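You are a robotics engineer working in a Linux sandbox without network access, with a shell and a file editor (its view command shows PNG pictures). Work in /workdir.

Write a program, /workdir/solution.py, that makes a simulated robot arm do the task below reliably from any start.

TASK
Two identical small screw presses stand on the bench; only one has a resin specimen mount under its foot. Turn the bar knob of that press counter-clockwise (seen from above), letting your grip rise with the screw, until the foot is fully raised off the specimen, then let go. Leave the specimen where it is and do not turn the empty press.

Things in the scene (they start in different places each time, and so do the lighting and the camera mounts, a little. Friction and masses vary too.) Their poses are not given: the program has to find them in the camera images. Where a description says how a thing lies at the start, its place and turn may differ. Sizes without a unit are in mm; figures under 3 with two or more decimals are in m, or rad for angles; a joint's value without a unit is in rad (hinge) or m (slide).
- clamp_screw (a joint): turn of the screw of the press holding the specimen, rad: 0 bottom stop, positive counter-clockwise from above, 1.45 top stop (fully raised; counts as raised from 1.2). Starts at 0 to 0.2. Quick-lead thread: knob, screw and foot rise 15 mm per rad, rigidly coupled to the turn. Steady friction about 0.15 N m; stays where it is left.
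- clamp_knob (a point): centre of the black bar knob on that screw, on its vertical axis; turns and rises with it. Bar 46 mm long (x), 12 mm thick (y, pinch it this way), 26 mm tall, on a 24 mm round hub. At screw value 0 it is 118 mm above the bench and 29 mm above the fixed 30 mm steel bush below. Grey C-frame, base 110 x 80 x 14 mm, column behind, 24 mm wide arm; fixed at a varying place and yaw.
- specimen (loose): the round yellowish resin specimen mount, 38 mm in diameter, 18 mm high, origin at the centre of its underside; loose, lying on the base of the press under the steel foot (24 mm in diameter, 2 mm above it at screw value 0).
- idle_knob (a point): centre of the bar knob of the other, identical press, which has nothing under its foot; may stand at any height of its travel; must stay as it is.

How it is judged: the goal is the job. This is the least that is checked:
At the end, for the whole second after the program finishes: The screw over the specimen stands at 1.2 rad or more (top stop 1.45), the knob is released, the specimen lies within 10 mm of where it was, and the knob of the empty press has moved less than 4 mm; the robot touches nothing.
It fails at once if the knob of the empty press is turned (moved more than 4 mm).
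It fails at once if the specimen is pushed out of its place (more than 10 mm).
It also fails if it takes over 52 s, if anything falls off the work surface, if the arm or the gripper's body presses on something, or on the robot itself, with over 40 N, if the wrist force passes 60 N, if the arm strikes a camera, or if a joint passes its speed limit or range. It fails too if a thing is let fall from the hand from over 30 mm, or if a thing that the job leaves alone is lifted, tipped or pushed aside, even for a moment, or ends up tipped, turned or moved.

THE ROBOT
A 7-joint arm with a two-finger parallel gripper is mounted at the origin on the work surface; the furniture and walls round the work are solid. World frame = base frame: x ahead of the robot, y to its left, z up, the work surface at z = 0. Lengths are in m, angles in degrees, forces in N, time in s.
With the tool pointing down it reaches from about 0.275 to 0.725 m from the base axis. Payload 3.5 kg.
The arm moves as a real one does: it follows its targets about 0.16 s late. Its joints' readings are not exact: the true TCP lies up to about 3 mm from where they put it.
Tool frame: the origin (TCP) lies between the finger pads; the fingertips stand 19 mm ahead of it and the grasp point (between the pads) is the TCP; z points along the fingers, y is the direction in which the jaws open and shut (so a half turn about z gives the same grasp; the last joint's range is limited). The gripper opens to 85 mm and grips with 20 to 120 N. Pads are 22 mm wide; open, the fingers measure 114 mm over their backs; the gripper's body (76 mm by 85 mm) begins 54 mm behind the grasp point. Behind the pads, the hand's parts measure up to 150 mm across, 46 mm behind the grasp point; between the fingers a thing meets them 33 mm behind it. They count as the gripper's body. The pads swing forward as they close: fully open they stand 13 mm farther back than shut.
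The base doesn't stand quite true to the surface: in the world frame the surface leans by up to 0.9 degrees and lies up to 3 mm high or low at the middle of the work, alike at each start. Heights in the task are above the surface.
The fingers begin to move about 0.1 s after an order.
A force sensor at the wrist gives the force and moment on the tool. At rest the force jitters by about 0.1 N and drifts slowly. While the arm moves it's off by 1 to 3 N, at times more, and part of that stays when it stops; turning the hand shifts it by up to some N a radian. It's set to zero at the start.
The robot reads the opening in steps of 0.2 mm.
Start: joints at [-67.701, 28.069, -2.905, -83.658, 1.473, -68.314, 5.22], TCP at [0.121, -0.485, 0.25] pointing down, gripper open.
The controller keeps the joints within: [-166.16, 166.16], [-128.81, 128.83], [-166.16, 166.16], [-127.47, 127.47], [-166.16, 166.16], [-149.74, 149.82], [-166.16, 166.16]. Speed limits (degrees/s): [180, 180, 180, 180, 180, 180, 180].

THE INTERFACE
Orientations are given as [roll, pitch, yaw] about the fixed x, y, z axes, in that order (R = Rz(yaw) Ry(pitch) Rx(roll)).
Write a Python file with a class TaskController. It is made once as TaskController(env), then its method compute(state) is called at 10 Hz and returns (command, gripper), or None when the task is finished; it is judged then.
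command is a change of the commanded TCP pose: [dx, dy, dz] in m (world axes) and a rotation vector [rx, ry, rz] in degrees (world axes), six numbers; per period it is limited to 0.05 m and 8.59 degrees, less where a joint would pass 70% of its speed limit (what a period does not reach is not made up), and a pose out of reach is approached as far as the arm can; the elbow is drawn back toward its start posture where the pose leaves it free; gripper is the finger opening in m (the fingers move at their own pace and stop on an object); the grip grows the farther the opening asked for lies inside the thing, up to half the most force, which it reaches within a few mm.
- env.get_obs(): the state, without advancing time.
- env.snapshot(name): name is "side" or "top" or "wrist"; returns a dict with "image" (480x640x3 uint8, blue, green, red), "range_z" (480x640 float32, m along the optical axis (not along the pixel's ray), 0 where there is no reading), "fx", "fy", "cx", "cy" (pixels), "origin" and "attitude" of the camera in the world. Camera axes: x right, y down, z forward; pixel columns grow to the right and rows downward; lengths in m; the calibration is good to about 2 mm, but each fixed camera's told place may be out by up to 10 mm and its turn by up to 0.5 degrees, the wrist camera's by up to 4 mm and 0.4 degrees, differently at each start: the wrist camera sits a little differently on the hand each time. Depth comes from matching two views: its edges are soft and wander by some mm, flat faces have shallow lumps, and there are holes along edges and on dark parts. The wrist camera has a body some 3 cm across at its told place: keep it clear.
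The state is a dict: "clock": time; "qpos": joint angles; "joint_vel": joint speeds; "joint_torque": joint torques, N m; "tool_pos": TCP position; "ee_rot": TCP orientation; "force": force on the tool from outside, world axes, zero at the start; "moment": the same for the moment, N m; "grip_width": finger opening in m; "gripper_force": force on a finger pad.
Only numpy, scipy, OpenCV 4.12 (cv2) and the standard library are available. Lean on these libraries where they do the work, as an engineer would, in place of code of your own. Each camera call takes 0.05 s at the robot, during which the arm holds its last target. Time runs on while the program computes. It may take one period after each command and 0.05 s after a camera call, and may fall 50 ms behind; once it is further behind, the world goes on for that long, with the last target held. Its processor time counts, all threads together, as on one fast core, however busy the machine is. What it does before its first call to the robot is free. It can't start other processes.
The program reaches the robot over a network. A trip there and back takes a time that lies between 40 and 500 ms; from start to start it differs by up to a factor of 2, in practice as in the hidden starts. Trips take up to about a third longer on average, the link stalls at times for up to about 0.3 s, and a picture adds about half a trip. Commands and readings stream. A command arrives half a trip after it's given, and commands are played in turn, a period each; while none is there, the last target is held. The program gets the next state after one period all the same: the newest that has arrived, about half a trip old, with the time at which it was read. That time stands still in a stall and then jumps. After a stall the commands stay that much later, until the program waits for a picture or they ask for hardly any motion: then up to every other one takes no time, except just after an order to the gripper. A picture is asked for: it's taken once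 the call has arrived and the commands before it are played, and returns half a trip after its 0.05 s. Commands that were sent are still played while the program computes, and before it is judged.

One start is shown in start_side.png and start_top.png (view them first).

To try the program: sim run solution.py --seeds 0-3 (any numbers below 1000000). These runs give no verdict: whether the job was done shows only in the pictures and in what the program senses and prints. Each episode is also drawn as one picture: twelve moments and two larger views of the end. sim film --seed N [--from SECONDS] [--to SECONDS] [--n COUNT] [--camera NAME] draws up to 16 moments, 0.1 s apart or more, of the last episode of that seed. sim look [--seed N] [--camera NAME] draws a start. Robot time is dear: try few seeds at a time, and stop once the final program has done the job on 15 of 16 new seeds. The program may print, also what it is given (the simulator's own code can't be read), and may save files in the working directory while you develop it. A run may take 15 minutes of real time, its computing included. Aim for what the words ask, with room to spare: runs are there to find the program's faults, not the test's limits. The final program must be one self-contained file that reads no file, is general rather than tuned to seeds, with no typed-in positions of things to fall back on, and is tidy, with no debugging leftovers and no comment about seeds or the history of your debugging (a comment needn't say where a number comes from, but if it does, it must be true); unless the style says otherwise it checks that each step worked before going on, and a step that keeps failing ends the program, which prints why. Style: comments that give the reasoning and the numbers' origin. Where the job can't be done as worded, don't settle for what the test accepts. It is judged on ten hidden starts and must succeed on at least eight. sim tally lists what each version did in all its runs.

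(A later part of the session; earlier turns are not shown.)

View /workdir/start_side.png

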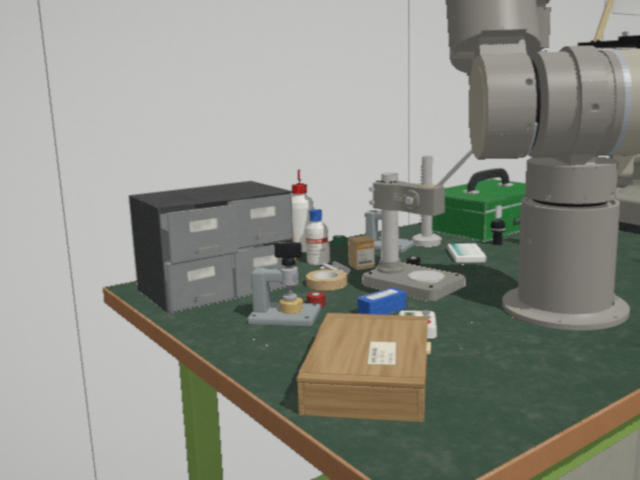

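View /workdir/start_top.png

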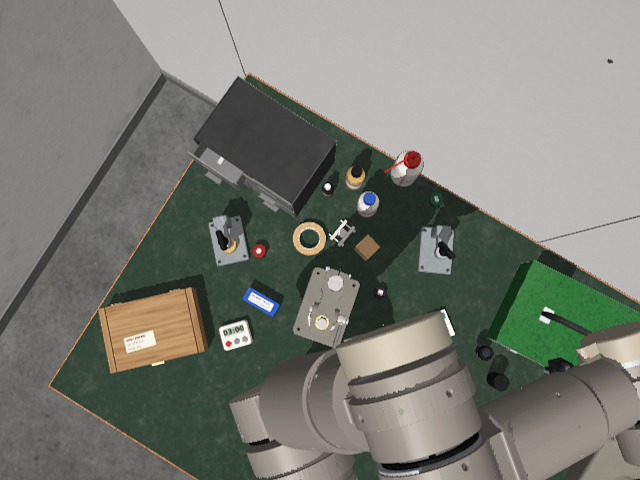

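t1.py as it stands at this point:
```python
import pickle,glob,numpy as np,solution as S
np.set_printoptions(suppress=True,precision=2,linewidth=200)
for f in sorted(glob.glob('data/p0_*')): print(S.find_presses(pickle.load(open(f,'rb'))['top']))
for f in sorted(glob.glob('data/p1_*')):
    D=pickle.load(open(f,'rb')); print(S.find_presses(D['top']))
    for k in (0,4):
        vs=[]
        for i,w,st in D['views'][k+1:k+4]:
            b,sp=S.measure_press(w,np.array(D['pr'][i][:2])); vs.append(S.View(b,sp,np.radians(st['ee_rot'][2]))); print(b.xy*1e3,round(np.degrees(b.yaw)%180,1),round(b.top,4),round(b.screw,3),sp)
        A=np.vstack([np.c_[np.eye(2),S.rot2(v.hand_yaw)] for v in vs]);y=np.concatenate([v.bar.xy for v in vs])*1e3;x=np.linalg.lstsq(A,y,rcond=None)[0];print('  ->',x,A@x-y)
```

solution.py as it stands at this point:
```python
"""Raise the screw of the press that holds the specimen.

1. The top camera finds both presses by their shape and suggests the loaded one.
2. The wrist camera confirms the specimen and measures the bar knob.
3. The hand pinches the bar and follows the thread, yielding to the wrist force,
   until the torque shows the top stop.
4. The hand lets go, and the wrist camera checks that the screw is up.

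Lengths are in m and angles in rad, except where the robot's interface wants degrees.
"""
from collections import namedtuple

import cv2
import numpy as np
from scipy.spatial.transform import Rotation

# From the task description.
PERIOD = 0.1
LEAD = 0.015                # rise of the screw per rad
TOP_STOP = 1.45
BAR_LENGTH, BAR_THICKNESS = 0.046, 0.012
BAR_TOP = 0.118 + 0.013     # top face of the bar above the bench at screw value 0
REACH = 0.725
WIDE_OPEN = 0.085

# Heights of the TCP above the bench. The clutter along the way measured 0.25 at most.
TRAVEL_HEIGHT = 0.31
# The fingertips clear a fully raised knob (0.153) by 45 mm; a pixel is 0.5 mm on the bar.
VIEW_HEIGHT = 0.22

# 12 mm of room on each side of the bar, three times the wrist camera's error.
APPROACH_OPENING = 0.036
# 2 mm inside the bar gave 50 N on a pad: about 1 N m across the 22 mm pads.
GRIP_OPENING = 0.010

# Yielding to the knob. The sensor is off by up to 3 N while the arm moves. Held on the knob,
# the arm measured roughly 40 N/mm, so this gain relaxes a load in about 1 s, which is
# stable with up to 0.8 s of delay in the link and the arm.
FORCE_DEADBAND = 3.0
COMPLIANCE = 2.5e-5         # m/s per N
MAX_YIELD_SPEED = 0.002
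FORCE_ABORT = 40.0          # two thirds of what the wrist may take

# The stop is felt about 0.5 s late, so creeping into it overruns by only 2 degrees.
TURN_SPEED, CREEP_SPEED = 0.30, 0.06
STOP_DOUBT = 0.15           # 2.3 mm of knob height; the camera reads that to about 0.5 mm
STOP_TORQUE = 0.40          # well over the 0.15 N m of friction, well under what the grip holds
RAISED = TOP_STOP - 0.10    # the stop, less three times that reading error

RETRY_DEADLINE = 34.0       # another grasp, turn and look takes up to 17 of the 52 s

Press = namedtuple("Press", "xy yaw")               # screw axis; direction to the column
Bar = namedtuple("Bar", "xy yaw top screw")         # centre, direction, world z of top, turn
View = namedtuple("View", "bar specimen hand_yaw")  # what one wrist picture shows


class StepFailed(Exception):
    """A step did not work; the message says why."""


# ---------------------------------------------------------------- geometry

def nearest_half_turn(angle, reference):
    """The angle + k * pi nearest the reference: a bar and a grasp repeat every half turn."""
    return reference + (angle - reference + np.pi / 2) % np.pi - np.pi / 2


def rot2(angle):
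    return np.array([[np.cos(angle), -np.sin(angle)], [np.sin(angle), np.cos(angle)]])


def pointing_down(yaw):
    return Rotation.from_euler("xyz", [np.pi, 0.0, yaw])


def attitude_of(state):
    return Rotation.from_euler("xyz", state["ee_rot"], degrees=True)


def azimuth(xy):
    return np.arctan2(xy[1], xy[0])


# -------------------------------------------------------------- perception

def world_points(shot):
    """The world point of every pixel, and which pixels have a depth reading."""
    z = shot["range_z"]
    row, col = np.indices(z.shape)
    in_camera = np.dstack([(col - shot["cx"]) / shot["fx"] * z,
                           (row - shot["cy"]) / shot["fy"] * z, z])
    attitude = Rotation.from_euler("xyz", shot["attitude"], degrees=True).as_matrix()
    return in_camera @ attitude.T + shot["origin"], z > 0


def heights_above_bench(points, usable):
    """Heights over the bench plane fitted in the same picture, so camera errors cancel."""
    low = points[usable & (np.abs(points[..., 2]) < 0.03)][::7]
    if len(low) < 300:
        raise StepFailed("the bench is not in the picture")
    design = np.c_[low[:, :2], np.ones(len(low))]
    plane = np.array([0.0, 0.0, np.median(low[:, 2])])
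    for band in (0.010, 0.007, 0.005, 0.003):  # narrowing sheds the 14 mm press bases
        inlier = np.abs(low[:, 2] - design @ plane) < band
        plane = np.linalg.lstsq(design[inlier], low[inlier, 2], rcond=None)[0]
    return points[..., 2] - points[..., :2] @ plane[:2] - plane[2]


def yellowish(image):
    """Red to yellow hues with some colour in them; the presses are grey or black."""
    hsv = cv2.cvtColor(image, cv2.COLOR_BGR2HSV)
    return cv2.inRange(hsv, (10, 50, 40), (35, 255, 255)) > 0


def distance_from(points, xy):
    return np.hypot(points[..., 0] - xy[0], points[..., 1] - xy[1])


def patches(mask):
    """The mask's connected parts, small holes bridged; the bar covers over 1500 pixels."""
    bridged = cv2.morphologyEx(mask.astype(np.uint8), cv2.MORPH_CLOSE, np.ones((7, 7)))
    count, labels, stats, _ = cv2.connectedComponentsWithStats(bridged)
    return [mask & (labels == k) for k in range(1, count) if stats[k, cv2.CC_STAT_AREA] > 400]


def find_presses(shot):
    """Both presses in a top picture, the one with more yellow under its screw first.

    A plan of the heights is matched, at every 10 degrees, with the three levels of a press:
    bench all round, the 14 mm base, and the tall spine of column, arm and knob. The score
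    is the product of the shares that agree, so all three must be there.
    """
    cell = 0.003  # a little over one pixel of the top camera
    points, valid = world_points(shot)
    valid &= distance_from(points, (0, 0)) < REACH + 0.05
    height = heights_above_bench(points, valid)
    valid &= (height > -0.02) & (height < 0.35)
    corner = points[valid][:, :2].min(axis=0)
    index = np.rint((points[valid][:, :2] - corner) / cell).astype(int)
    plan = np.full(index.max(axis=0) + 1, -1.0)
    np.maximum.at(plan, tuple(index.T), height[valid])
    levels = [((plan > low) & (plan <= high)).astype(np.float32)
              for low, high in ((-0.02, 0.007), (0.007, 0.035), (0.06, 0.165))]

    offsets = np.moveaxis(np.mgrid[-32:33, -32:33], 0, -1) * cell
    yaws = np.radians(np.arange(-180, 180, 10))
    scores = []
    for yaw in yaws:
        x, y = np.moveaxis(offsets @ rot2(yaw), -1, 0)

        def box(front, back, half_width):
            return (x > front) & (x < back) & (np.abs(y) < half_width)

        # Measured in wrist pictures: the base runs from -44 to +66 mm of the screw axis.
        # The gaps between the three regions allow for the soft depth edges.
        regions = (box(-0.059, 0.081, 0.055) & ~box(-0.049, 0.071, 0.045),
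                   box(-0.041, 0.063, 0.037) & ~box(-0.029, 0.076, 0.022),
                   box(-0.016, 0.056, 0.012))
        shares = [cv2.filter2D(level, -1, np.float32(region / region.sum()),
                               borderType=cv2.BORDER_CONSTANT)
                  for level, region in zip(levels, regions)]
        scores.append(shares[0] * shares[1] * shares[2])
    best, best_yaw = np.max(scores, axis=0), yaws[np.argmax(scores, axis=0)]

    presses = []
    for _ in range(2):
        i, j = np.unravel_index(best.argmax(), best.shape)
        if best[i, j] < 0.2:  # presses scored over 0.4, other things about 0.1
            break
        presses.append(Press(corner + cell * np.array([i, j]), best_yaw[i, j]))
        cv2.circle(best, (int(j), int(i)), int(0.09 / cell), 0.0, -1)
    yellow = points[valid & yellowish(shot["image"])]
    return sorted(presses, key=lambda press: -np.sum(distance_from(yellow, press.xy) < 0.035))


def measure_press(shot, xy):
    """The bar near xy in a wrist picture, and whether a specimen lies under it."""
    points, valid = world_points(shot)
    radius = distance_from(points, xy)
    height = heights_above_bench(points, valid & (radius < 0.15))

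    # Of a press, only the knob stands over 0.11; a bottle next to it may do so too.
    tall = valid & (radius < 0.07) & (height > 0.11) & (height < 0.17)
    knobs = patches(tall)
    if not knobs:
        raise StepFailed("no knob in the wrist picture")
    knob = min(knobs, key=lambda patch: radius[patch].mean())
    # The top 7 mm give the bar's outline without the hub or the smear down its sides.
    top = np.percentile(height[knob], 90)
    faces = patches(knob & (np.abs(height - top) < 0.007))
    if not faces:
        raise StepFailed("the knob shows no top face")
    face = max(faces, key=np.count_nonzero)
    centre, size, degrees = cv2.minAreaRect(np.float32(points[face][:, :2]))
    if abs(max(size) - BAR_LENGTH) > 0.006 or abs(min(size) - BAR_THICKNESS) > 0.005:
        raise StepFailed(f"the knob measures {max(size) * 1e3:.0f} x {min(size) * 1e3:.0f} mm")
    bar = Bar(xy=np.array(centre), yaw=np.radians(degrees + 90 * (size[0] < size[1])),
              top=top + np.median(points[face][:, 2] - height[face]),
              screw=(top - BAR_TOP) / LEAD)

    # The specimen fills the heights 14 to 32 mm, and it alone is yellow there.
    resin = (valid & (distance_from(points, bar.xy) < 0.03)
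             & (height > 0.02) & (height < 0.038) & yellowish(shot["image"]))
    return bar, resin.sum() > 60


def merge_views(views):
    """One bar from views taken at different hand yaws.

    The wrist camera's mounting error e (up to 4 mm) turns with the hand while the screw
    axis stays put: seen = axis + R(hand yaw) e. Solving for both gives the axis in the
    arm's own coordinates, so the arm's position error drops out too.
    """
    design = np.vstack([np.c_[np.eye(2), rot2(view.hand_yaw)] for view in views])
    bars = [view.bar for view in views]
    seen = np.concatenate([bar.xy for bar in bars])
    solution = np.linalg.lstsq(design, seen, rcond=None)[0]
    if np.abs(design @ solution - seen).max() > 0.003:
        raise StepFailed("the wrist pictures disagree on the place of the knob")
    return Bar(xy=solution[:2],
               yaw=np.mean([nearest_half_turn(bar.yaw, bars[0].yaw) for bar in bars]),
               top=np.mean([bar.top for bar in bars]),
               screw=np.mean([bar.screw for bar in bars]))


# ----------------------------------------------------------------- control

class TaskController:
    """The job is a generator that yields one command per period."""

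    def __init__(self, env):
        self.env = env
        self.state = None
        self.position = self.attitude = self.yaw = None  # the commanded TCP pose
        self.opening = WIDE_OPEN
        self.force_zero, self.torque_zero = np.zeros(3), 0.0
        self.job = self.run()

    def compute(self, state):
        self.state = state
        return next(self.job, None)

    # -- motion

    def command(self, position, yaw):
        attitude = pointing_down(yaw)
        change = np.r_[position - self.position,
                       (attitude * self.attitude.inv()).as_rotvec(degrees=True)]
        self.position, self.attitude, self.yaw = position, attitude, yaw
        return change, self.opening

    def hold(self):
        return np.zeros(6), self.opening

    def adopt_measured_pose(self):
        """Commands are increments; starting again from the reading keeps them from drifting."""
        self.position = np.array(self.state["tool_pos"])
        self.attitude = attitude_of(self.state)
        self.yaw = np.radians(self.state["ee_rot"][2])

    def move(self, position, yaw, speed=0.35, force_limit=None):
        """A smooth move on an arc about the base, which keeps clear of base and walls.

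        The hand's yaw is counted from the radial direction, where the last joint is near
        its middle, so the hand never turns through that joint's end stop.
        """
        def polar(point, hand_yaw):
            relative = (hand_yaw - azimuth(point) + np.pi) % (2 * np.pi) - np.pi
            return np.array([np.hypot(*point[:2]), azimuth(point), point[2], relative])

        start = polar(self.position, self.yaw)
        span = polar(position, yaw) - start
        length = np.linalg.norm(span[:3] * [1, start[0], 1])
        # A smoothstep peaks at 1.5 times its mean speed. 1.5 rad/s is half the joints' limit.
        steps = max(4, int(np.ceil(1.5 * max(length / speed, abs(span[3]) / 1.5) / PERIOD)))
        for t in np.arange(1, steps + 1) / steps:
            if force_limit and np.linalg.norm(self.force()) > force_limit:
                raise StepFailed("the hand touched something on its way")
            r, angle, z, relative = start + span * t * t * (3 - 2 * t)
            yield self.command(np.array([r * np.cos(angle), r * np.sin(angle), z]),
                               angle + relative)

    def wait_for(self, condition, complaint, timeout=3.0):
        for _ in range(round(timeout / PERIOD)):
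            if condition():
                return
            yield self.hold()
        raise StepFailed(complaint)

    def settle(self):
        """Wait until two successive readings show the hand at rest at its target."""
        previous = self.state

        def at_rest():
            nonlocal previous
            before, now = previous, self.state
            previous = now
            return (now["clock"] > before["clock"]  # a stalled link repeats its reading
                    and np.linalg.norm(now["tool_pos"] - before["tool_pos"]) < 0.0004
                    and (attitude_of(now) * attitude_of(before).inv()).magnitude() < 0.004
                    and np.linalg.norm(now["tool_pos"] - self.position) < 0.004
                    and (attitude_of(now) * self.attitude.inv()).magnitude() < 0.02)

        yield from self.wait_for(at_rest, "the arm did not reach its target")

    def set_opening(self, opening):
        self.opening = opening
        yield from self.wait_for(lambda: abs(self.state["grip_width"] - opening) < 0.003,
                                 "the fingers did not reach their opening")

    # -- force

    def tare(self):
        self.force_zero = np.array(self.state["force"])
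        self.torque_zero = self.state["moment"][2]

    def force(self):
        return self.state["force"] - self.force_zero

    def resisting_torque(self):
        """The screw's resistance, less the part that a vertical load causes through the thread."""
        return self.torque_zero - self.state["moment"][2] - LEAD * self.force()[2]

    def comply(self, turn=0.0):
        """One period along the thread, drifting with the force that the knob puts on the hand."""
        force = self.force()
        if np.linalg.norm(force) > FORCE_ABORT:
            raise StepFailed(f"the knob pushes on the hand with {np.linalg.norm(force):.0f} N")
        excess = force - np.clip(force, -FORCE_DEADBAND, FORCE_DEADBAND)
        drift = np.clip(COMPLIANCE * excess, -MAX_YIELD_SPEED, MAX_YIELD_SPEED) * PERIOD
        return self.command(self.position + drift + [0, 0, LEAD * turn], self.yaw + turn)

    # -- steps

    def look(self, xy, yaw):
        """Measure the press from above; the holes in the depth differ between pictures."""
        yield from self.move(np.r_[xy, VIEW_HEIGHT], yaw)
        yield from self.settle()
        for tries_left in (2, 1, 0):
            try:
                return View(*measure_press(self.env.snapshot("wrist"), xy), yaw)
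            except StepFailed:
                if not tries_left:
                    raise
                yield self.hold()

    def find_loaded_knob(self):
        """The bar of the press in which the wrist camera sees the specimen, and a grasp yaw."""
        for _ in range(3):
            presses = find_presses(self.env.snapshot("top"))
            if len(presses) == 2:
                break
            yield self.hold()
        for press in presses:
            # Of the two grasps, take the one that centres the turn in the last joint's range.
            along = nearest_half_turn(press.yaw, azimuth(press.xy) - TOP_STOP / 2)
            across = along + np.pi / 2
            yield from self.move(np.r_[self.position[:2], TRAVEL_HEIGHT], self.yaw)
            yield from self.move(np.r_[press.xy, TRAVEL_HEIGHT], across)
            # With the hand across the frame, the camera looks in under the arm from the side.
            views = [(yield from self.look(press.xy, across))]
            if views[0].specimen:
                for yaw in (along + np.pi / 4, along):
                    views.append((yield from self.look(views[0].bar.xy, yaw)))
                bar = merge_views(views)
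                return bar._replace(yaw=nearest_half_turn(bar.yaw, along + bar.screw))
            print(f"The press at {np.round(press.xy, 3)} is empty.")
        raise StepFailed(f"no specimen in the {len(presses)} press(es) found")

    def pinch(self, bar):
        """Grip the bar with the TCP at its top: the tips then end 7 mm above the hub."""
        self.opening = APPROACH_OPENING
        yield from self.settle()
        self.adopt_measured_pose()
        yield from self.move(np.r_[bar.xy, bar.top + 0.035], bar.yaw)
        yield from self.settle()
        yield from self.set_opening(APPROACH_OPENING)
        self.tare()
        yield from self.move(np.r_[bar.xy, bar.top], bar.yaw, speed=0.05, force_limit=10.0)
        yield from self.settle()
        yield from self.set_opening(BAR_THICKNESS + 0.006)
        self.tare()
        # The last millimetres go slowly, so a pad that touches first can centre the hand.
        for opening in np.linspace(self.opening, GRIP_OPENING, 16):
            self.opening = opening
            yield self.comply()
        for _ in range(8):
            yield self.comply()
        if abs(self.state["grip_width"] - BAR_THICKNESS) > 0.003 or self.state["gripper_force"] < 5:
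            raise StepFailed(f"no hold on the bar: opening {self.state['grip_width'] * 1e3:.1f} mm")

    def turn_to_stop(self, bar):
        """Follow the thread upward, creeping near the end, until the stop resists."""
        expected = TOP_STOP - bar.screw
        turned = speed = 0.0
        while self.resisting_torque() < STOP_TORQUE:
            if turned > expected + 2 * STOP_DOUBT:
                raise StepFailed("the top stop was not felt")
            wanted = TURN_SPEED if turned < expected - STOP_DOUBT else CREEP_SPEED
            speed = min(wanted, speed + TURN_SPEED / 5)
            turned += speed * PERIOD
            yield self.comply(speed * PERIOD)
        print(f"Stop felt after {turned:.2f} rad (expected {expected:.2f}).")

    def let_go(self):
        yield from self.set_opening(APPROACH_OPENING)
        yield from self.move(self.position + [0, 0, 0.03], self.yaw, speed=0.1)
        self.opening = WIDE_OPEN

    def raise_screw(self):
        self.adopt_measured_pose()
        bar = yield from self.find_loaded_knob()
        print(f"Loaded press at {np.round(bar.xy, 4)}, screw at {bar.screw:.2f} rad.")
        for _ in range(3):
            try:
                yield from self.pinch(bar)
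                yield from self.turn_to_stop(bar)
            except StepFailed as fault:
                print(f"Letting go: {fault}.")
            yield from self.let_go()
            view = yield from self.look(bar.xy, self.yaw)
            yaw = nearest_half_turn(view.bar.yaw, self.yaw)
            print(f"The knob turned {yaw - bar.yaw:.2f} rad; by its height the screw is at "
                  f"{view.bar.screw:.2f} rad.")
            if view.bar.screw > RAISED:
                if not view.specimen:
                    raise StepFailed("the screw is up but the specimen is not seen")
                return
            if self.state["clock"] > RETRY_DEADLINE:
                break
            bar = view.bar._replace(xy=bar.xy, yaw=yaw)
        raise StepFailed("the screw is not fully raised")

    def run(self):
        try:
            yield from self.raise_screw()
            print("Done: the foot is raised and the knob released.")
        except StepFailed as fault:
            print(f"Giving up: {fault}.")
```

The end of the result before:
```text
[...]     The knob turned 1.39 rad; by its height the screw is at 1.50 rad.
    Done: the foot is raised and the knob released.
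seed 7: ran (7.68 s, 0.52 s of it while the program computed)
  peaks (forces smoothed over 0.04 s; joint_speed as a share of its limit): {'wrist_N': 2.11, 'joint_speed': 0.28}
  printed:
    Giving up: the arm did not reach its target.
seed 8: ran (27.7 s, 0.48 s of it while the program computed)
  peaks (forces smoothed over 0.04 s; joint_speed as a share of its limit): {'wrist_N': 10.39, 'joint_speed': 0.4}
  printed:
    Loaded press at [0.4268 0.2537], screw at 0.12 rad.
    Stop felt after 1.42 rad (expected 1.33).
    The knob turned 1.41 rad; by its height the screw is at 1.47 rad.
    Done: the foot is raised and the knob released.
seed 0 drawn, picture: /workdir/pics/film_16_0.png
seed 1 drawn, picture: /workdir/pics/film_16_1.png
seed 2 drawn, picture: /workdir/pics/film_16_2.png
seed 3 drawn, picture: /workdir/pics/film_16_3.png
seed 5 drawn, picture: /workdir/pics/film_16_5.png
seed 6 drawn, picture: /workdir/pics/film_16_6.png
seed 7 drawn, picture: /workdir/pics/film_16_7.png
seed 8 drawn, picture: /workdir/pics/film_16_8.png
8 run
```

```bash
cd /workdir; cat > s2.py <<'E'
import pickle,sys,glob,os,numpy as np,solution as S
np.set_printoptions(suppress=True,precision=1,linewidth=200)
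for f in sorted(glob.glob('data/r_*'),key=os.path.getmtime):
    D=pickle.load(open(f,'rb'));L=D['log']
    if len(L)>120: continue
    print(f,[(p.xy*1e3,np.degrees(p.yaw)) for p in S.find_presses(D['shots'][0][1])])
    for l in L[:-22:2]+L[-1:]:
        s=l['st'];print(f"{s['clock']:.2f}",l['ph'][-20:],l['p']*1e3,s['tool_pos']*1e3,round(np.degrees(l['yaw']),1),s['ee_rot'],s['qpos'])
E
python3 s2.py
```

View /workdir/pics/film_16_5.png

```text
data/r_278449.pkl [(array([ 357.7, -391.4]), np.float64(-10.0)), (array([441.7, 271.6]), np.float64(-20.0))]
0.00 ind_loaded_knob/move [ 122.  -484.9  259.4] [ 122.  -484.9  250. ] -76.0 [-179.9    0.   -76. ] [-67.7  28.1  -2.8 -83.7   1.5 -68.3   5.2]
1.01 ind_loaded_knob/move [ 122.  -484.9  300.6] [ 122.  -485.   250.1] -76.0 [-179.9    0.   -76. ] [-67.7  28.1  -2.8 -83.7   1.5 -68.3   5.2]
1.19 ind_loaded_knob/move [ 123.3 -484.8  310. ] [ 121.4 -484.   255.7] -75.1 [-180.     0.2  -76. ] [-67.7  27.8  -2.8 -83.1   1.5 -69.4   5.3]
1.39 ind_loaded_knob/move [ 133.5 -483.4  310. ] [ 121.6 -485.5  290.9] -68.7 [180.   -0.1 -76. ] [-68.   26.   -2.3 -79.4   1.  -74.5   5.7]
1.57 ind_loaded_knob/move [ 151.9 -480.3  310. ] [ 122.1 -486.2  309.5] -57.0 [180.   -0.3 -75.6] [-68.2  25.1  -1.8 -77.4   0.7 -77.1   5.5]
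1.79 ind_loaded_knob/move [ 176.5 -475.   310. ] [ 129.  -484.8  310. ] -41.4 [179.9  -0.1 -70.4] [-68.2  25.   -0.6 -77.4   0.2 -77.6   1.6]
1.98 ind_loaded_knob/move [ 205.3 -467.2  310. ] [ 144.5 -482.6  310.4] -23.0 [179.9  -0.1 -60.7] [-67.8  24.6   1.4 -77.7  -0.7 -77.6  -5.7]
2.17 ind_loaded_knob/move [ 236.2 -456.7  310. ] [ 166.2 -478.3  310.4] -3.1 [179.9  -0.1 -47.3] [-67.2  24.    4.1 -78.2  -1.8 -77.7 -15.7]
2.41 ind_loaded_knob/move [ 267. -444.  310.] [ 191.4 -472.   310.5] 17.2 [179.9  -0.1 -31.4] [-66.3  23.5   7.1 -78.8  -2.9 -77.8 -27.8]
2.59 ind_loaded_knob/move [ 295.8 -429.9  310. ] [ 216.9 -464.3  310.5] 36.5 [179.9  -0.1 -17.4] [-65.1  23.2   9.7 -79.1  -3.9 -77.9 -38. ]
2.80 ind_loaded_knob/move [ 320.8 -415.8  310. ] [ 246.1 -453.6  310.5] 53.7 [179.9  -0.1  -0.8] [-63.6  22.9  12.6 -79.5  -5.  -78.  -50.2]
2.99 ind_loaded_knob/move [ 340.4 -403.5  310. ] [ 275.  -440.9  310.5] 67.5 [179.8  -0.1  15.6] [-62.   22.6  15.2 -79.8  -5.9 -78.2 -62.3]
3.19 ind_loaded_knob/move [ 353.2 -394.7  310. ] [ 302.6 -426.8  310.5] 76.7 [179.8  -0.1  32.7] [-60.4  22.5  17.8 -80.   -6.8 -78.4 -75.2]
3.39 ind_loaded_knob/move [ 357.7 -391.4  310. ] [ 326.  -413.1  310.5] 80.0 [179.8  -0.1  48.5] [-58.9  22.4  19.9 -80.2  -7.5 -78.6 -87.5]
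3.60 oaded_knob/look/move [ 357.7 -391.4  265. ] [ 343.6 -401.1  310.6] 80.0 [179.8  -0.   61.2] [-57.4  22.4  21.1 -80.2  -8.  -78.8 -97.5]
3.81 oaded_knob/look/move [ 357.7 -391.4  220. ] [ 354.  -393.2  311.1] 80.0 [179.8   0.   68.5] [ -56.1   22.5   21.2  -80.    -8.   -78.9 -103.3]
4.00 look/settle/wait_for [ 357.7 -391.4  220. ] [ 357.7 -394.7  299.4] 80.0 [179.4   0.3  70.1] [ -54.7   23.3   19.6  -80.8   -7.9  -76.6 -105. ]
4.19 look/settle/wait_for [ 357.7 -391.4  220. ] [ 356.6 -392.9  246.7] 80.0 [179.9   0.   70.4] [ -52.9   26.2   16.8  -85.7   -7.9  -69.2 -105.3]
4.40 look/settle/wait_for [ 357.7 -391.4  220. ] [ 355.9 -392.   221.9] 80.0 [-180.    -0.    70.4] [ -51.6   28.    14.9  -87.4   -7.5  -65.6 -105.7]
4.59 look/settle/wait_for [ 357.7 -391.4  220. ] [ 356.2 -391.7  221.2] 80.0 [179.9   0.   70.4] [ -50.7   28.2   13.6  -87.2   -7.   -65.3 -106.1]
6.90  [ 357.7 -391.4  220. ] [ 356.5 -391.7  220.3] 80.0 [179.9  -0.   70.4] [ -44.8   30.8    5.   -83.6   -2.7  -65.7 -109.8]
data/r_300220.pkl [(array([ 425.1, -257.2]), np.float64(-29.999999999999996)), (array([434.1, 225.8]), np.float64(0.0))]
0.00 ind_loaded_knob/move [ 122.  -484.9  259.4] [ 122.  -484.9  250. ] -76.0 [-179.9    0.   -76. ] [-67.7  28.1  -2.8 -83.7   1.5 -68.3   5.2]
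0.89 ind_loaded_knob/move [ 122.  -484.9  300.6] [ 122.  -485.   250.2] -76.0 [-179.9    0.   -76. ] [-67.7  28.1  -2.8 -83.6   1.5 -68.3   5.2]
1.07 ind_loaded_knob/move [ 125.7 -484.   310. ] [ 121.  -484.3  266.5] -74.6 [180.    0.2 -76. ] [-67.8  27.2  -2.7 -82.    1.3 -71.    5.4]
1.27 ind_loaded_knob/move [ 152.8 -475.9  310. ] [ 121.7 -485.8  299. ] -64.7 [180.   -0.2 -76. ] [-68.1  25.6  -2.2 -78.5   0.9 -75.6   5.7]
1.47 ind_loaded_knob/move [ 198.7 -458.2  310. ] [ 124.7 -484.6  309.7] -47.6 [179.9  -0.1 -74.3] [-68.1  25.1  -1.5 -77.4   0.6 -77.4   4.7]
1.69 ind_loaded_knob/move [ 254.1 -429.3  310. ] [ 145.6 -478.4  310.3] -25.8 [179.9  -0.  -66.6] [-66.7  24.5   0.2 -78.   -0.2 -77.5   0.1]
1.88 ind_loaded_knob/move [ 309.8 -390.3  310. ] [ 185.2 -463.4  310.3] -2.0 [179.9   0.  -52.6] [-63.9  23.4   3.3 -79.2  -1.4 -77.4  -8. ]
2.09 ind_loaded_knob/move [ 358.4 -345.5  310. ] [ 240.9 -436.4  310.5] 21.1 [179.9   0.  -35. ] [-59.4  22.2   7.  -80.8  -2.8 -77.2 -17.3]
2.29 ind_loaded_knob/move [ 394.9 -302.3  310. ] [ 296.8 -399.6  310.6] 41.0 [180.   -0.  -17.8] [-54.2  21.   10.6 -82.4  -3.9 -77.  -25.7]
2.49 ind_loaded_knob/move [ 417.3 -269.9  310. ] [ 347.1 -355.9  310.7] 54.8 [179.9  -0.   -0.5] [-49.   20.   13.9 -83.8  -4.9 -76.8 -34.2]
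2.68 ind_loaded_knob/move [ 425.1 -257.2  310. ] [ 384.8 -313.8  310.8] 60.0 [179.9  -0.   15.9] [-44.6  19.1  16.7 -85.   -5.6 -76.6 -43.4]
2.89 oaded_knob/look/move [ 425.1 -257.2  265. ] [ 411.5 -277.   310.9] 60.0 [179.9  -0.1  31.1] [-40.9  18.5  18.7 -85.8  -6.  -76.5 -52.7]
3.08 oaded_knob/look/move [ 425.1 -257.2  220. ] [ 423.1 -259.8  310.8] 60.0 [179.8  -0.1  38.1] [-38.6  18.4  18.9 -86.   -6.1 -76.3 -57.3]
3.28 look/settle/wait_for [ 425.1 -257.2  220. ] [ 425.9 -258.8  281. ] 60.0 [179.4  -0.2  39.3] [-36.7  20.1  16.7 -89.   -6.1 -71.2 -58.3]
3.48 look/settle/wait_for [ 425.1 -257.2  220. ] [ 423.  -256.8  229.9] 60.0 [-179.9    0.    39.4] [-34.8  23.4  14.2 -93.4  -6.2 -64.1 -58.5]
3.69 look/settle/wait_for [ 425.1 -257.2  220. ] [ 423.1 -257.4  221.4] 60.0 [179.9   0.1  39.5] [-33.6  24.3  12.5 -93.8  -5.9 -62.6 -58.9]
3.88 look/settle/wait_for [ 425.1 -257.2  220. ] [ 423.9 -257.6  221. ] 60.0 [179.8  -0.   39.4] [-32.7  24.6  11.3 -93.3  -5.4 -62.5 -59.4]
6.18  [ 425.1 -257.2  220. ] [ 423.9 -257.4  220.3] 60.0 [179.9  -0.   39.4] [-26.4  27.4   2.3 -89.7  -1.2 -62.9 -63.1]
```

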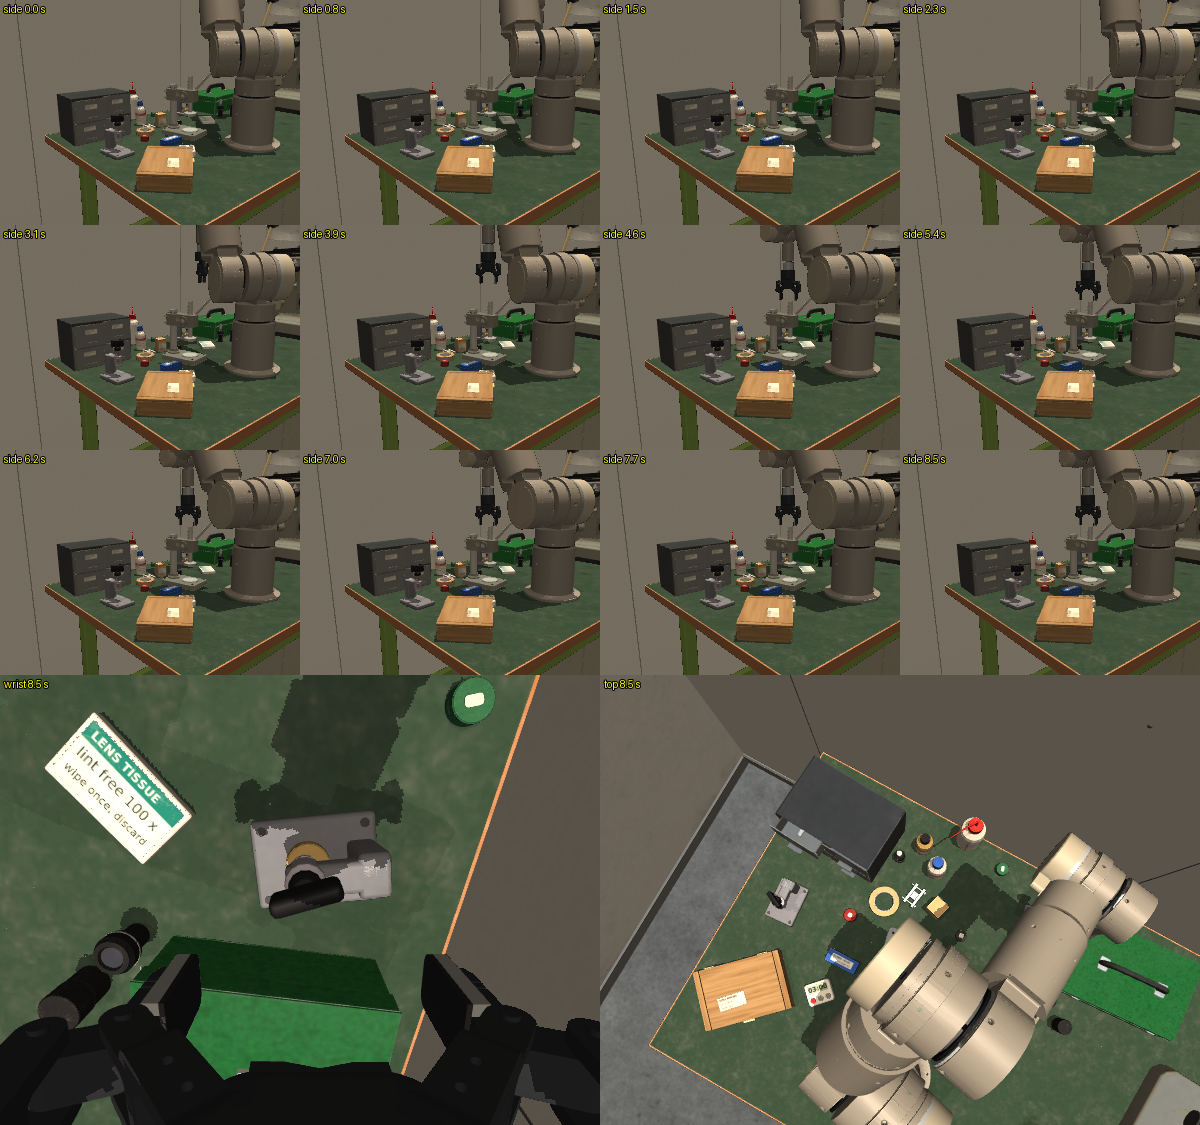

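```bash
cd /workdir; cat > t2.py <<'E'
import pickle,sys,glob,os,numpy as np,cv2,solution as S
np.set_printoptions(suppress=True,precision=2,linewidth=200)
ims=[]
for f in sorted(glob.glob('data/r_*'),key=os.path.getmtime):
    D=pickle.load(open(f,'rb'));L=D['log']
    if len(L)<120: continue
    T=[l for l in L if l['ph']=='turn_to_stop']; xy=T[0]['p'][:2]
    m=np.array([l['m'] for l in T]); 
    k=next(i for i,l in enumerate(L) if l is T[-1])
    hit=next(l for l in L[k-12:] if l['m']>np.median(m)+.08)
    print(f,'fric',np.percentile(m[:-3],[0,50,100]),'peak',round(max(l['m'] for l in L[k:k+12]),2),'yaw0',round(T[0]['st']['ee_rot'][2],1),'hit',round(hit['st']['ee_rot'][2],1),'m0',round(T[0]['m'],2),'Fmax',np.abs([l['f'] for l in T]).max(0))
    row=[]
    for n,w in D['shots'][1:]:
        b,sp=S.measure_press(w,xy); P,ok=S.world_points(w); r=S.distance_from(P,b.xy); h=S.heights_above_bench(P,ok&(r<.15))
        top=b.screw*S.LEAD+S.BAR_TOP; face=max(S.patches(ok&(r<.04)&(abs(h-top)<.007)),key=np.count_nonzero); q=P[face][:,:2]
        V=np.linalg.eigh(np.cov(q.T))[1][:,1]; sz=cv2.minAreaRect(np.float32(q))[1]
        res=ok&(r<.03)&(h>.02)&(h<.038)
        print('    ',b.xy*1e3,'rect %.1f pca %.1f screw %.3f'%((np.degrees(b.yaw)+45)%180-45,(np.degrees(np.arctan2(V[1],V[0]))+45)%180-45,b.screw),np.sort(sz)*1e3,face.sum(),res.sum(),(res&S.yellowish(w['image'])).sum())
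        im=w['image'].copy(); hol=im.copy(); hol[~ok]=(255,0,255); row+=[hol[170:350,230:410]]
    ims.append(np.hstack(row[-4:]))
cv2.imwrite('a.png',cv2.resize(np.vstack(ims),None,fx=1.5,fy=1.5))
E
python3 t2.py
```

View /workdir/a.png

```text
data/r_302930.pkl fric [-0.03  0.17  0.29] peak 1.07 yaw0 9.2 hit 82.8 m0 0.24 Fmax [ 3.84  4.56 14.85]
     [481.83 248.43] rect 9.8 pca 8.0 screw 0.189 [13.5  46.03] 1666 904 831
     [481.81 247.41] rect 8.9 pca 8.7 screw 0.196 [12.8  45.23] 1636 700 665
     [481.06 246.79] rect 9.0 pca 8.1 screw 0.192 [11.1  46.46] 1508 345 263
     [481.96 247.49] rect 83.7 pca 82.8 screw 1.484 [11.49 46.34] 1815 897 836
data/r_304319.pkl fric [0.02 0.18 0.2 ] peak 1.08 yaw0 -156.1 hit -79.6 m0 0.03 Fmax [ 6.53  3.09 15.43]
     [ 423.14 -311.21] rect 23.8 pca 23.4 screw 0.136 [13.22 44.45] 1603 808 749
     [ 423.28 -310.99] rect 25.3 pca 23.4 screw 0.135 [12.3  44.89] 1417 836 793
     [ 424.06 -310.37] rect 22.6 pca 23.8 screw 0.145 [11.49 46.04] 1521 878 836
     [ 422.78 -311.27] rect 101.0 pca 100.9 screw 1.473 [11.32 45.67] 1679 773 736
data/r_299894.pkl fric [0.17 0.19 0.2 ] peak 0.83 yaw0 -153.4 hit -79.6 m0 0.18 Fmax [ 2.64  4.69 11.64]
     [ 360.09 -242.34] rect 26.6 pca 25.9 screw 0.197 [12.26 44.57] 1635 593 547
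     [ 361.66 -243.52] rect 26.7 pca 25.4 screw 0.198 [12.25 46.94] 1506 774 729
     [ 362.66 -245.69] rect 26.7 pca 25.8 screw 0.204 [12.1  46.95] 1570 989 913
     [ 360.25 -242.62] rect 99.9 pca 100.4 screw 1.494 [11.1  45.49] 1665 750 706
data/r_305026.pkl fric [-0.14  0.17  0.18] peak 1.33 yaw0 -32.5 hit 50.8 m0 -0.13 Fmax [ 3.84  6.8  16.87]
     [472.89 204.72] rect -32.1 pca -33.0 screw 0.043 [12.56 44.36] 1509 887 815
     [470.7  205.25] rect -32.1 pca -31.4 screw 0.051 [12.65 45.26] 1532 671 623
     [469.19 207.34] rect -33.4 pca -32.6 screw 0.051 [11.85 46.53] 1457 324 231
     [473.09 203.38] rect 53.4 pca 50.4 screw 1.493 [11.79 46.74] 1700 863 807
data/r_289505.pkl fric [-0.11  0.18  0.2 ] peak 1.09 yaw0 -11.7 hit 64.1 m0 -0.11 Fmax [ 3.97  5.38 10.15]
     [437.75 264.1 ] rect -11.9 pca -11.9 screw 0.114 [13.1  44.18] 1605 833 768
     [434.54 264.51] rect -11.1 pca -11.5 screw 0.117 [12.17 46.16] 1659 581 515
     [432.97 266.95] rect -12.0 pca -11.8 screw 0.126 [11.48 46.61] 1428 253 145
     [437.16 263.12] rect 63.3 pca 63.6 screw 1.433 [11.2  45.73] 1833 867 774
data/r_284442.pkl fric [0.17 0.18 0.21] peak 1.06 yaw0 -156.3 hit -78.3 m0 0.18 Fmax [3.57 5.98 7.74]
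     [ 369.96 -371.76] rect 23.5 pca 23.8 screw 0.130 [13.19 45.45] 1582 838 782
     [ 371.36 -369.64] rect 23.4 pca 23.4 screw 0.135 [12.64 46.65] 1625 866 800
     [ 372.88 -369.03] rect 24.3 pca 23.9 screw 0.135 [11.56 46.99] 1493 794 711
     [ 369.71 -371.61] rect 103.4 pca 101.3 screw 1.506 [12.02 46.83] 1823 857 815
data/r_277254.pkl fric [-0.11  0.17  0.19] peak 0.94 yaw0 49.0 hit 128.5 m0 -0.11 Fmax [ 4.7   4.04 10.57]
     [428.65 252.88] rect 48.1 pca 50.4 screw 0.116 [13.45 44.16] 1666 748 711
     [427.35 251.91] rect 48.9 pca 50.8 screw 0.111 [13.03 46.15] 1622 498 460
     [426.   251.88] rect 49.9 pca 50.3 screw 0.123 [11.05 46.05] 1382 209 155
     [428.56 251.99] rect 129.8 pca 128.4 screw 1.472 [11.35 46.55] 1639 742 714
```

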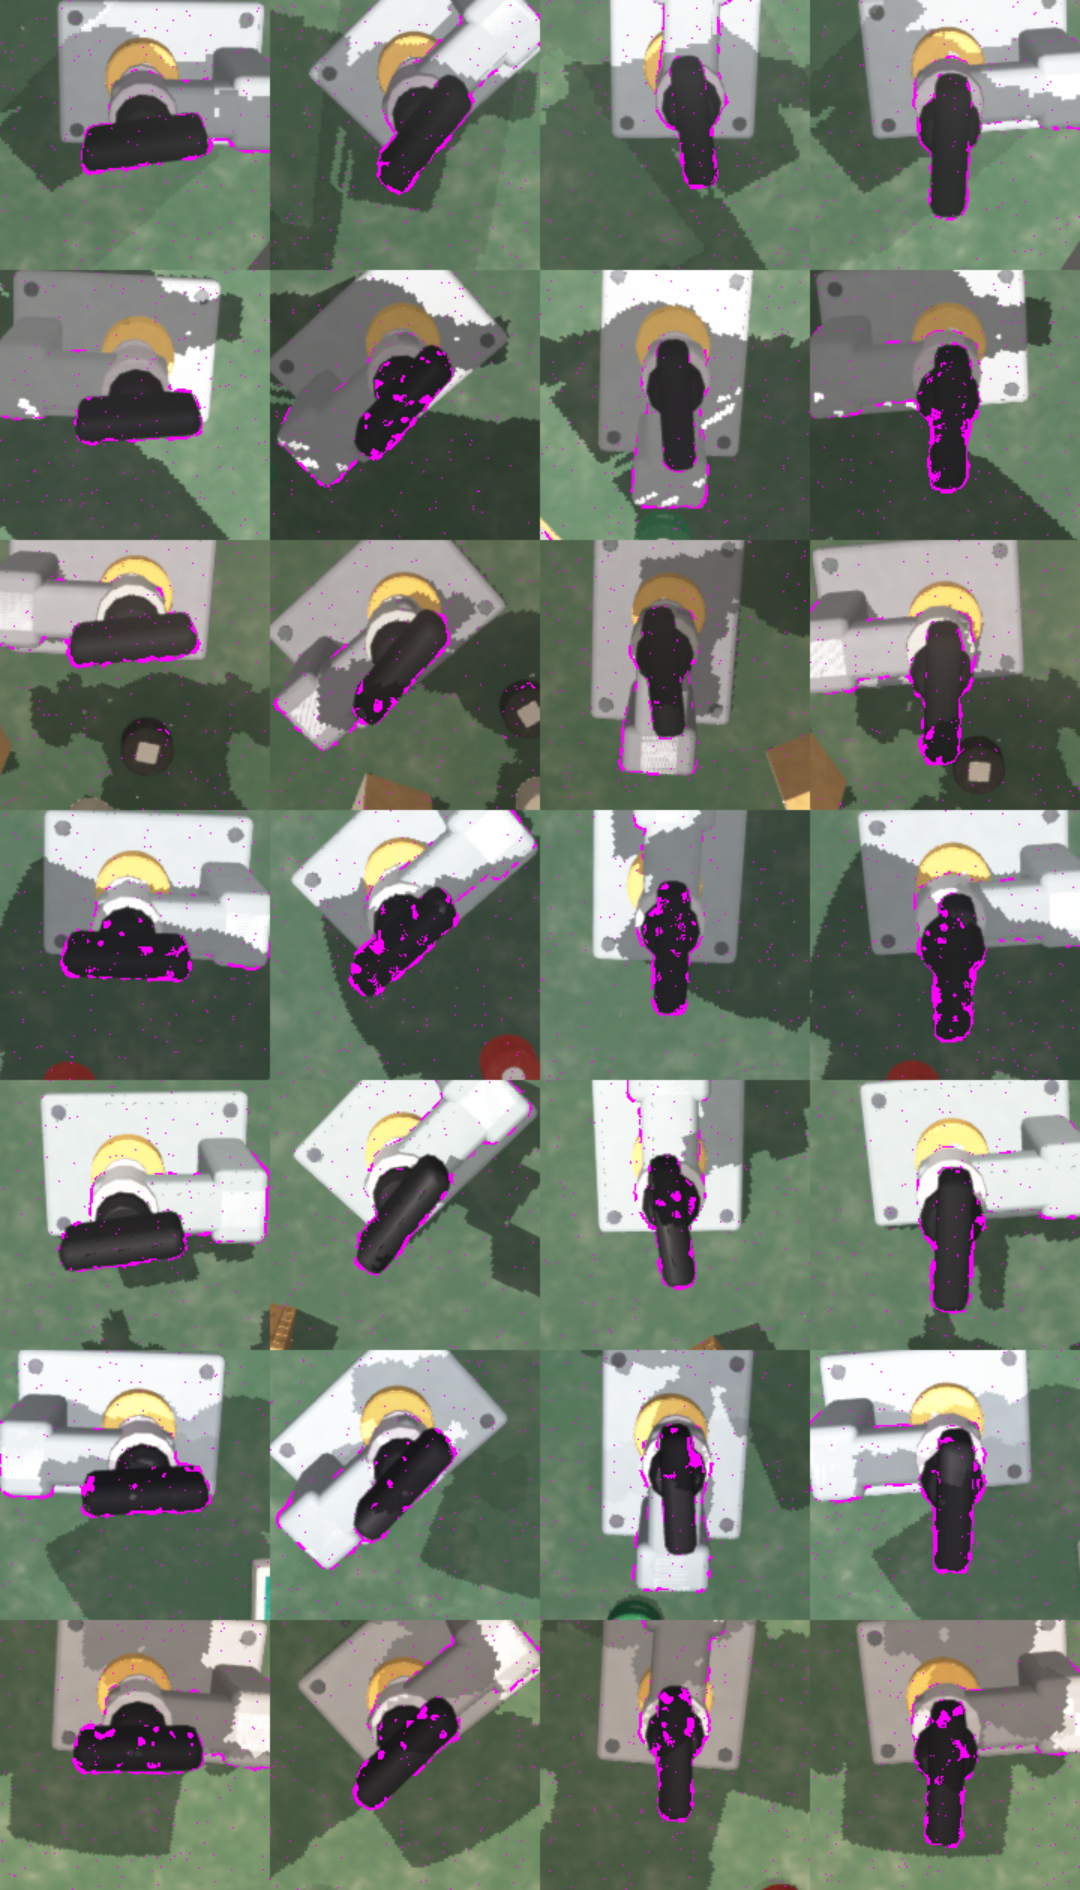

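```bash
cd /workdir; python3 - <<'E'
s=open('solution.py').read()
def rep(a,b):
    global s
    assert s.count(a)==1,a
    s=s.replace(a,b)
a=s.index("    face = max(faces"); b=s.index("    # The specimen fills")
s=s[:a]+'''    face = max(faces, key=np.count_nonzero)
    # The principal axis is steadier than the ragged outline; the outline's extent gives a
    # centre that holes in the face do not shift.
    outline = points[face][:, :2]
    _, axes = cv2.PCACompute(outline, mean=None)
    low, high = np.percentile(outline @ axes.T, [0.2, 99.8], axis=0)
    length, thickness = high - low
    if abs(length - BAR_LENGTH) > 0.006 or abs(thickness - BAR_THICKNESS) > 0.005:
        raise StepFailed(f"the knob measures {length * 1e3:.0f} x {thickness * 1e3:.0f} mm")
    bar = Bar(xy=(low + high) / 2 @ axes, yaw=azimuth(axes[0]),
              top=top + np.median(points[face][:, 2] - height[face]),
              screw=(top - BAR_TOP) / LEAD)

'''+s[b:]
rep('''    # The specimen fills the heights 14 to 32 mm, and it alone is yellow there.
''','''    # The specimen fills the heights 14 to 32 mm, and it alone is yellow there. Seen from
    # the side of the frame it showed over 500 such pixels, an empty press none.
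''')
rep("resin.sum() > 60","resin.sum() > 150")
rep("the bar covers over 1500 pixels","the bar covers about 1500 pixels")
rep("the camera reads that to about 0.5 mm","the camera reads that to within 1 mm")
rep("# the stop, less three times that reading error","# the stop, less 1.5 mm for that reading error")
rep(", speed=0.35, force_limit=None):",", speed=0.35):")
a=s.index("        # A smoothstep peaks"); b=s.index("            r, angle, z, relative =")
s=s[:a]+'''        # Neither the last joint nor the hand (that joint plus the swing about the base) turns
        # faster than 1.3 rad/s: commands are cut at 1.5 rad/s and the rest is lost.
        turn = max(abs(span[3]), abs(span[3] + span[1]))
        duration = 1.5 * max(length / speed, turn / 1.3)  # a smoothstep peaks at 1.5 x its mean
        steps = max(5, int(np.ceil(duration / PERIOD)))
        for t in np.arange(1, steps + 1) / steps:
'''+s[b:]
rep('''speed=0.05, force_limit=10.0)
        yield from self.settle()
''','''speed=0.05)
        yield from self.settle()
        if np.linalg.norm(self.force()) > 3 * FORCE_DEADBAND:
            raise StepFailed("the open hand touches something")
''')
a=s.index("    def find_loaded_knob"); b=s.index("    def pinch")
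s=s[:a]+'''    def survey(self, press):
        """The press's bar, its yaw chosen for the grasp; None if the press is empty."""
        # Of the two grasps, take the one that centres the turn in the last joint's range.
        # At screw value 0 the bar lies along the frame's arm.
        along = nearest_half_turn(press.yaw, azimuth(press.xy) - TOP_STOP / 2)
        across = along + np.pi / 2
        yield from self.move(np.r_[self.position[:2], TRAVEL_HEIGHT], self.yaw)
        yield from self.move(np.r_[press.xy, TRAVEL_HEIGHT], across)
        # With the hand across the frame, the camera looks in under the arm from the side.
        views = [(yield from self.look(press.xy, across))]
        if not views[0].specimen:
            return None
        for yaw in (along + np.pi / 4, along):
            views.append((yield from self.look(views[0].bar.xy, yaw)))
        bar = merge_views(views)
        return bar._replace(yaw=nearest_half_turn(bar.yaw, along + bar.screw))

    def find_loaded_knob(self):
        """Visit the presses, likelier first; one that the arm hid shows in a later picture."""
        empty = []
        for _ in range(3):
            for press in find_presses(self.env.snapshot("top")):
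                if any(np.linalg.norm(press.xy - xy) < 0.05 for xy in empty):
                    continue
                bar = yield from self.survey(press)
                if bar is not None:
                    return bar
                print(f"The press at {np.round(press.xy, 3)} is empty.")
                empty.append(press.xy)
            yield self.hold()
        raise StepFailed(f"no specimen in the {len(empty)} press(es) found")

'''+s[b:]
rep('''"""Measure the press from above; the holes in the depth differ between pictures."""''','''"""Measure the press from above, with up to three pictures if the depth is poor."""''')
open('solution.py','w').write(s)
E
python3 t1.py | grep -e '->'
cat > t3.py <<'E'
import pickle,glob,numpy as np,re
src=open('solution.py').read().replace("        if best[i, j] < 0.2:","        print('score %.2f'%best[i,j],end=' ')\n        if best[i, j] < 0.2:").replace("for _ in range(2):\n        i, j","for _ in range(3):\n        i, j").replace("    return bar, resin.sum() > 150","    return bar, resin.sum()")
G={};exec(src,G)
np.set_printoptions(suppress=True,precision=3)
for f in sorted(glob.glob('data/r_*')):
    t=pickle.load(open(f,'rb'))['shots'][0][1]; pr=G['find_presses'](t)
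    P,ok=G['world_points'](t); ok&=np.hypot(P[...,0],P[...,1])<.78; h=G['heights_above_bench'](P,ok)
    print([(p.xy,round(np.degrees(p.yaw)),int((ok&G['yellowish'](t['image'])&(G['distance_from'](P,p.xy)<.035)).sum()),round(float(np.sort(G['distance_from'](P,p.xy)[ok&(h>.168)&(h<.3)])[5]),3)) for p in pr])
for f in sorted(glob.glob('data/p1_*')):
    D=pickle.load(open(f,'rb')); print([int(G['measure_press'](w,np.array(D['pr'][i][:2]))[1]) for i,w,st in D['views'][1:4]+D['views'][5:]])
E
python3 t3.py
cat > tail2.py <<'E'

_fp=find_presses
def find_presses(s): return _fp(s)[::-1]
_B2=TaskController
class TaskController(_B2):
    n=0
    def turn_to_stop(s,bar):
        s.n+=1
        if s.n==1:
            for _ in range(15): yield s.comply(.025)
            raise StepFailed("injected")
        yield from super().turn_to_stop(bar)
E
cat solution.py tail.py > dev.py; cat solution.py tail.py tail2.py > dev2.py; sim run dev.py --seeds 5,7; sim run dev2.py --seeds 9,10
```

```text
  -> [ 465.42 -263.56   -3.08   -2.17] [-0.01  0.09  0.08 -0.15 -0.07  0.06]
  -> [436.86 267.48  -3.11  -1.73] [-0.01  0.17  0.13 -0.28 -0.12  0.11]
  -> [ 445.52 -269.28    0.09   -1.44] [ 0.03  0.16  0.06 -0.29 -0.09  0.13]
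  -> [481.   247.67   0.39  -0.87] [-0.03  0.1   0.13 -0.16 -0.1   0.05]
score 0.63 score 0.52 score 0.09 [(array([0.429, 0.252]), 50, 120, 0.179), (array([ 0.372, -0.327]), -40, 0, 0.147)]
score 0.45 score 0.38 score 0.10 [(array([ 0.358, -0.391]), -10, 108, 0.173), (array([0.442, 0.272]), -20, 0, 0.178)]
score 0.54 score 0.46 score 0.13 [(array([ 0.377, -0.375]), 20, 69, 0.174), (array([0.443, 0.192]), 0, 0, 0.13)]
score 0.54 score 0.47 score 0.09 [(array([0.447, 0.274]), -20, 97, 0.18), (array([ 0.471, -0.263]), -10, 0, 0.149)]
score 0.68 score 0.41 score 0.11 [(array([ 0.357, -0.232]), 20, 104, 0.167), (array([0.399, 0.296]), 0, 0, 0.213)]
score 0.56 score 0.56 score 0.13 [(array([ 0.425, -0.257]), -30, 81, 0.182), (array([0.434, 0.226]), 0, 0, 0.156)]
score 0.50 score 0.50 score 0.10 [(array([0.48 , 0.254]), 0, 85, 0.131), (array([ 0.438, -0.271]), -10, 0, 0.164)]
score 0.56 score 0.49 score 0.10 [(array([ 0.428, -0.318]), 20, 90, 0.16), (array([0.437, 0.138]), -30, 0, 0.111)]
score 0.56 score 0.49 score 0.10 [(array([0.48 , 0.209]), -30, 73, 0.108), (array([ 0.45 , -0.238]), 10, 0, 0.159)]
[0, 0, 0, 216, 632, 832]
[0, 0, 0, 297, 739, 922]
seed 5: ran (28.22 s, 0.54 s of it while the program computed)
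  peaks (forces smoothed over 0.04 s; joint_speed as a share of its limit): {'wrist_N': 15.13, 'joint_speed': 0.33}
  printed:
    Loaded press at [ 0.3573 -0.3871], screw at 0.25 rad.
    Stop felt after 1.29 rad (expected 1.20).
    The knob turned 1.26 rad; by its height the screw is at 1.50 rad.
    Done: the foot is raised and the knob released.
seed 7: ran (25.88 s, 0.45 s of it while the program computed)
  peaks (forces smoothed over 0.04 s; joint_speed as a share of its limit): {'wrist_N': 9.98, 'joint_speed': 0.33}
  printed:
    Loaded press at [ 0.4202 -0.2587], screw at 0.12 rad.
    Stop felt after 1.38 rad (expected 1.33).
    The knob turned 1.35 rad; by its height the screw is at 1.48 rad.
    Done: the foot is raised and the knob released.
seed 5 drawn, picture: /workdir/pics/film_18_5.png
seed 7 drawn, picture: /workdir/pics/film_18_7.png
2 run
seed 9: ran (42.79 s, 0.51 s of it while the program computed)
  peaks (forces smoothed over 0.04 s; joint_speed as a share of its limit): {'wrist_N': 17.24, 'joint_speed': 0.34}
  printed:
    The press at [0.457 0.187] is empty.
    Loaded press at [ 0.4673 -0.2688], screw at 0.18 rad.
    Letting go: injected.
    The knob turned 0.37 rad; by its height the screw is at 0.55 rad.
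    Stop felt after 0.95 rad (expected 0.90).
    The knob turned 0.91 rad; by its height the screw is at 1.47 rad.
    Done: the foot is raised and the knob released.
seed 10: ran (40.84 s, 0.84 s of it while the program computed)
  peaks (forces smoothed over 0.04 s; joint_speed as a share of its limit): {'wrist_N': 13.44, 'joint_speed': 0.31}
  printed:
    The press at [ 0.45  -0.296] is empty.
    Loaded press at [0.4409 0.1904], screw at 0.18 rad.
    Letting go: injected.
    The knob turned 0.35 rad; by its height the screw is at 0.54 rad.
    Stop felt after 0.98 rad (expected 0.91).
    The knob turned 0.95 rad; by its height the screw is at 1.48 rad.
    Done: the foot is raised and the knob released.
seed 9 drawn, picture: /workdir/pics/film_20_9.png
seed 10 drawn, picture: /workdir/pics/film_20_10.png
2 run
```

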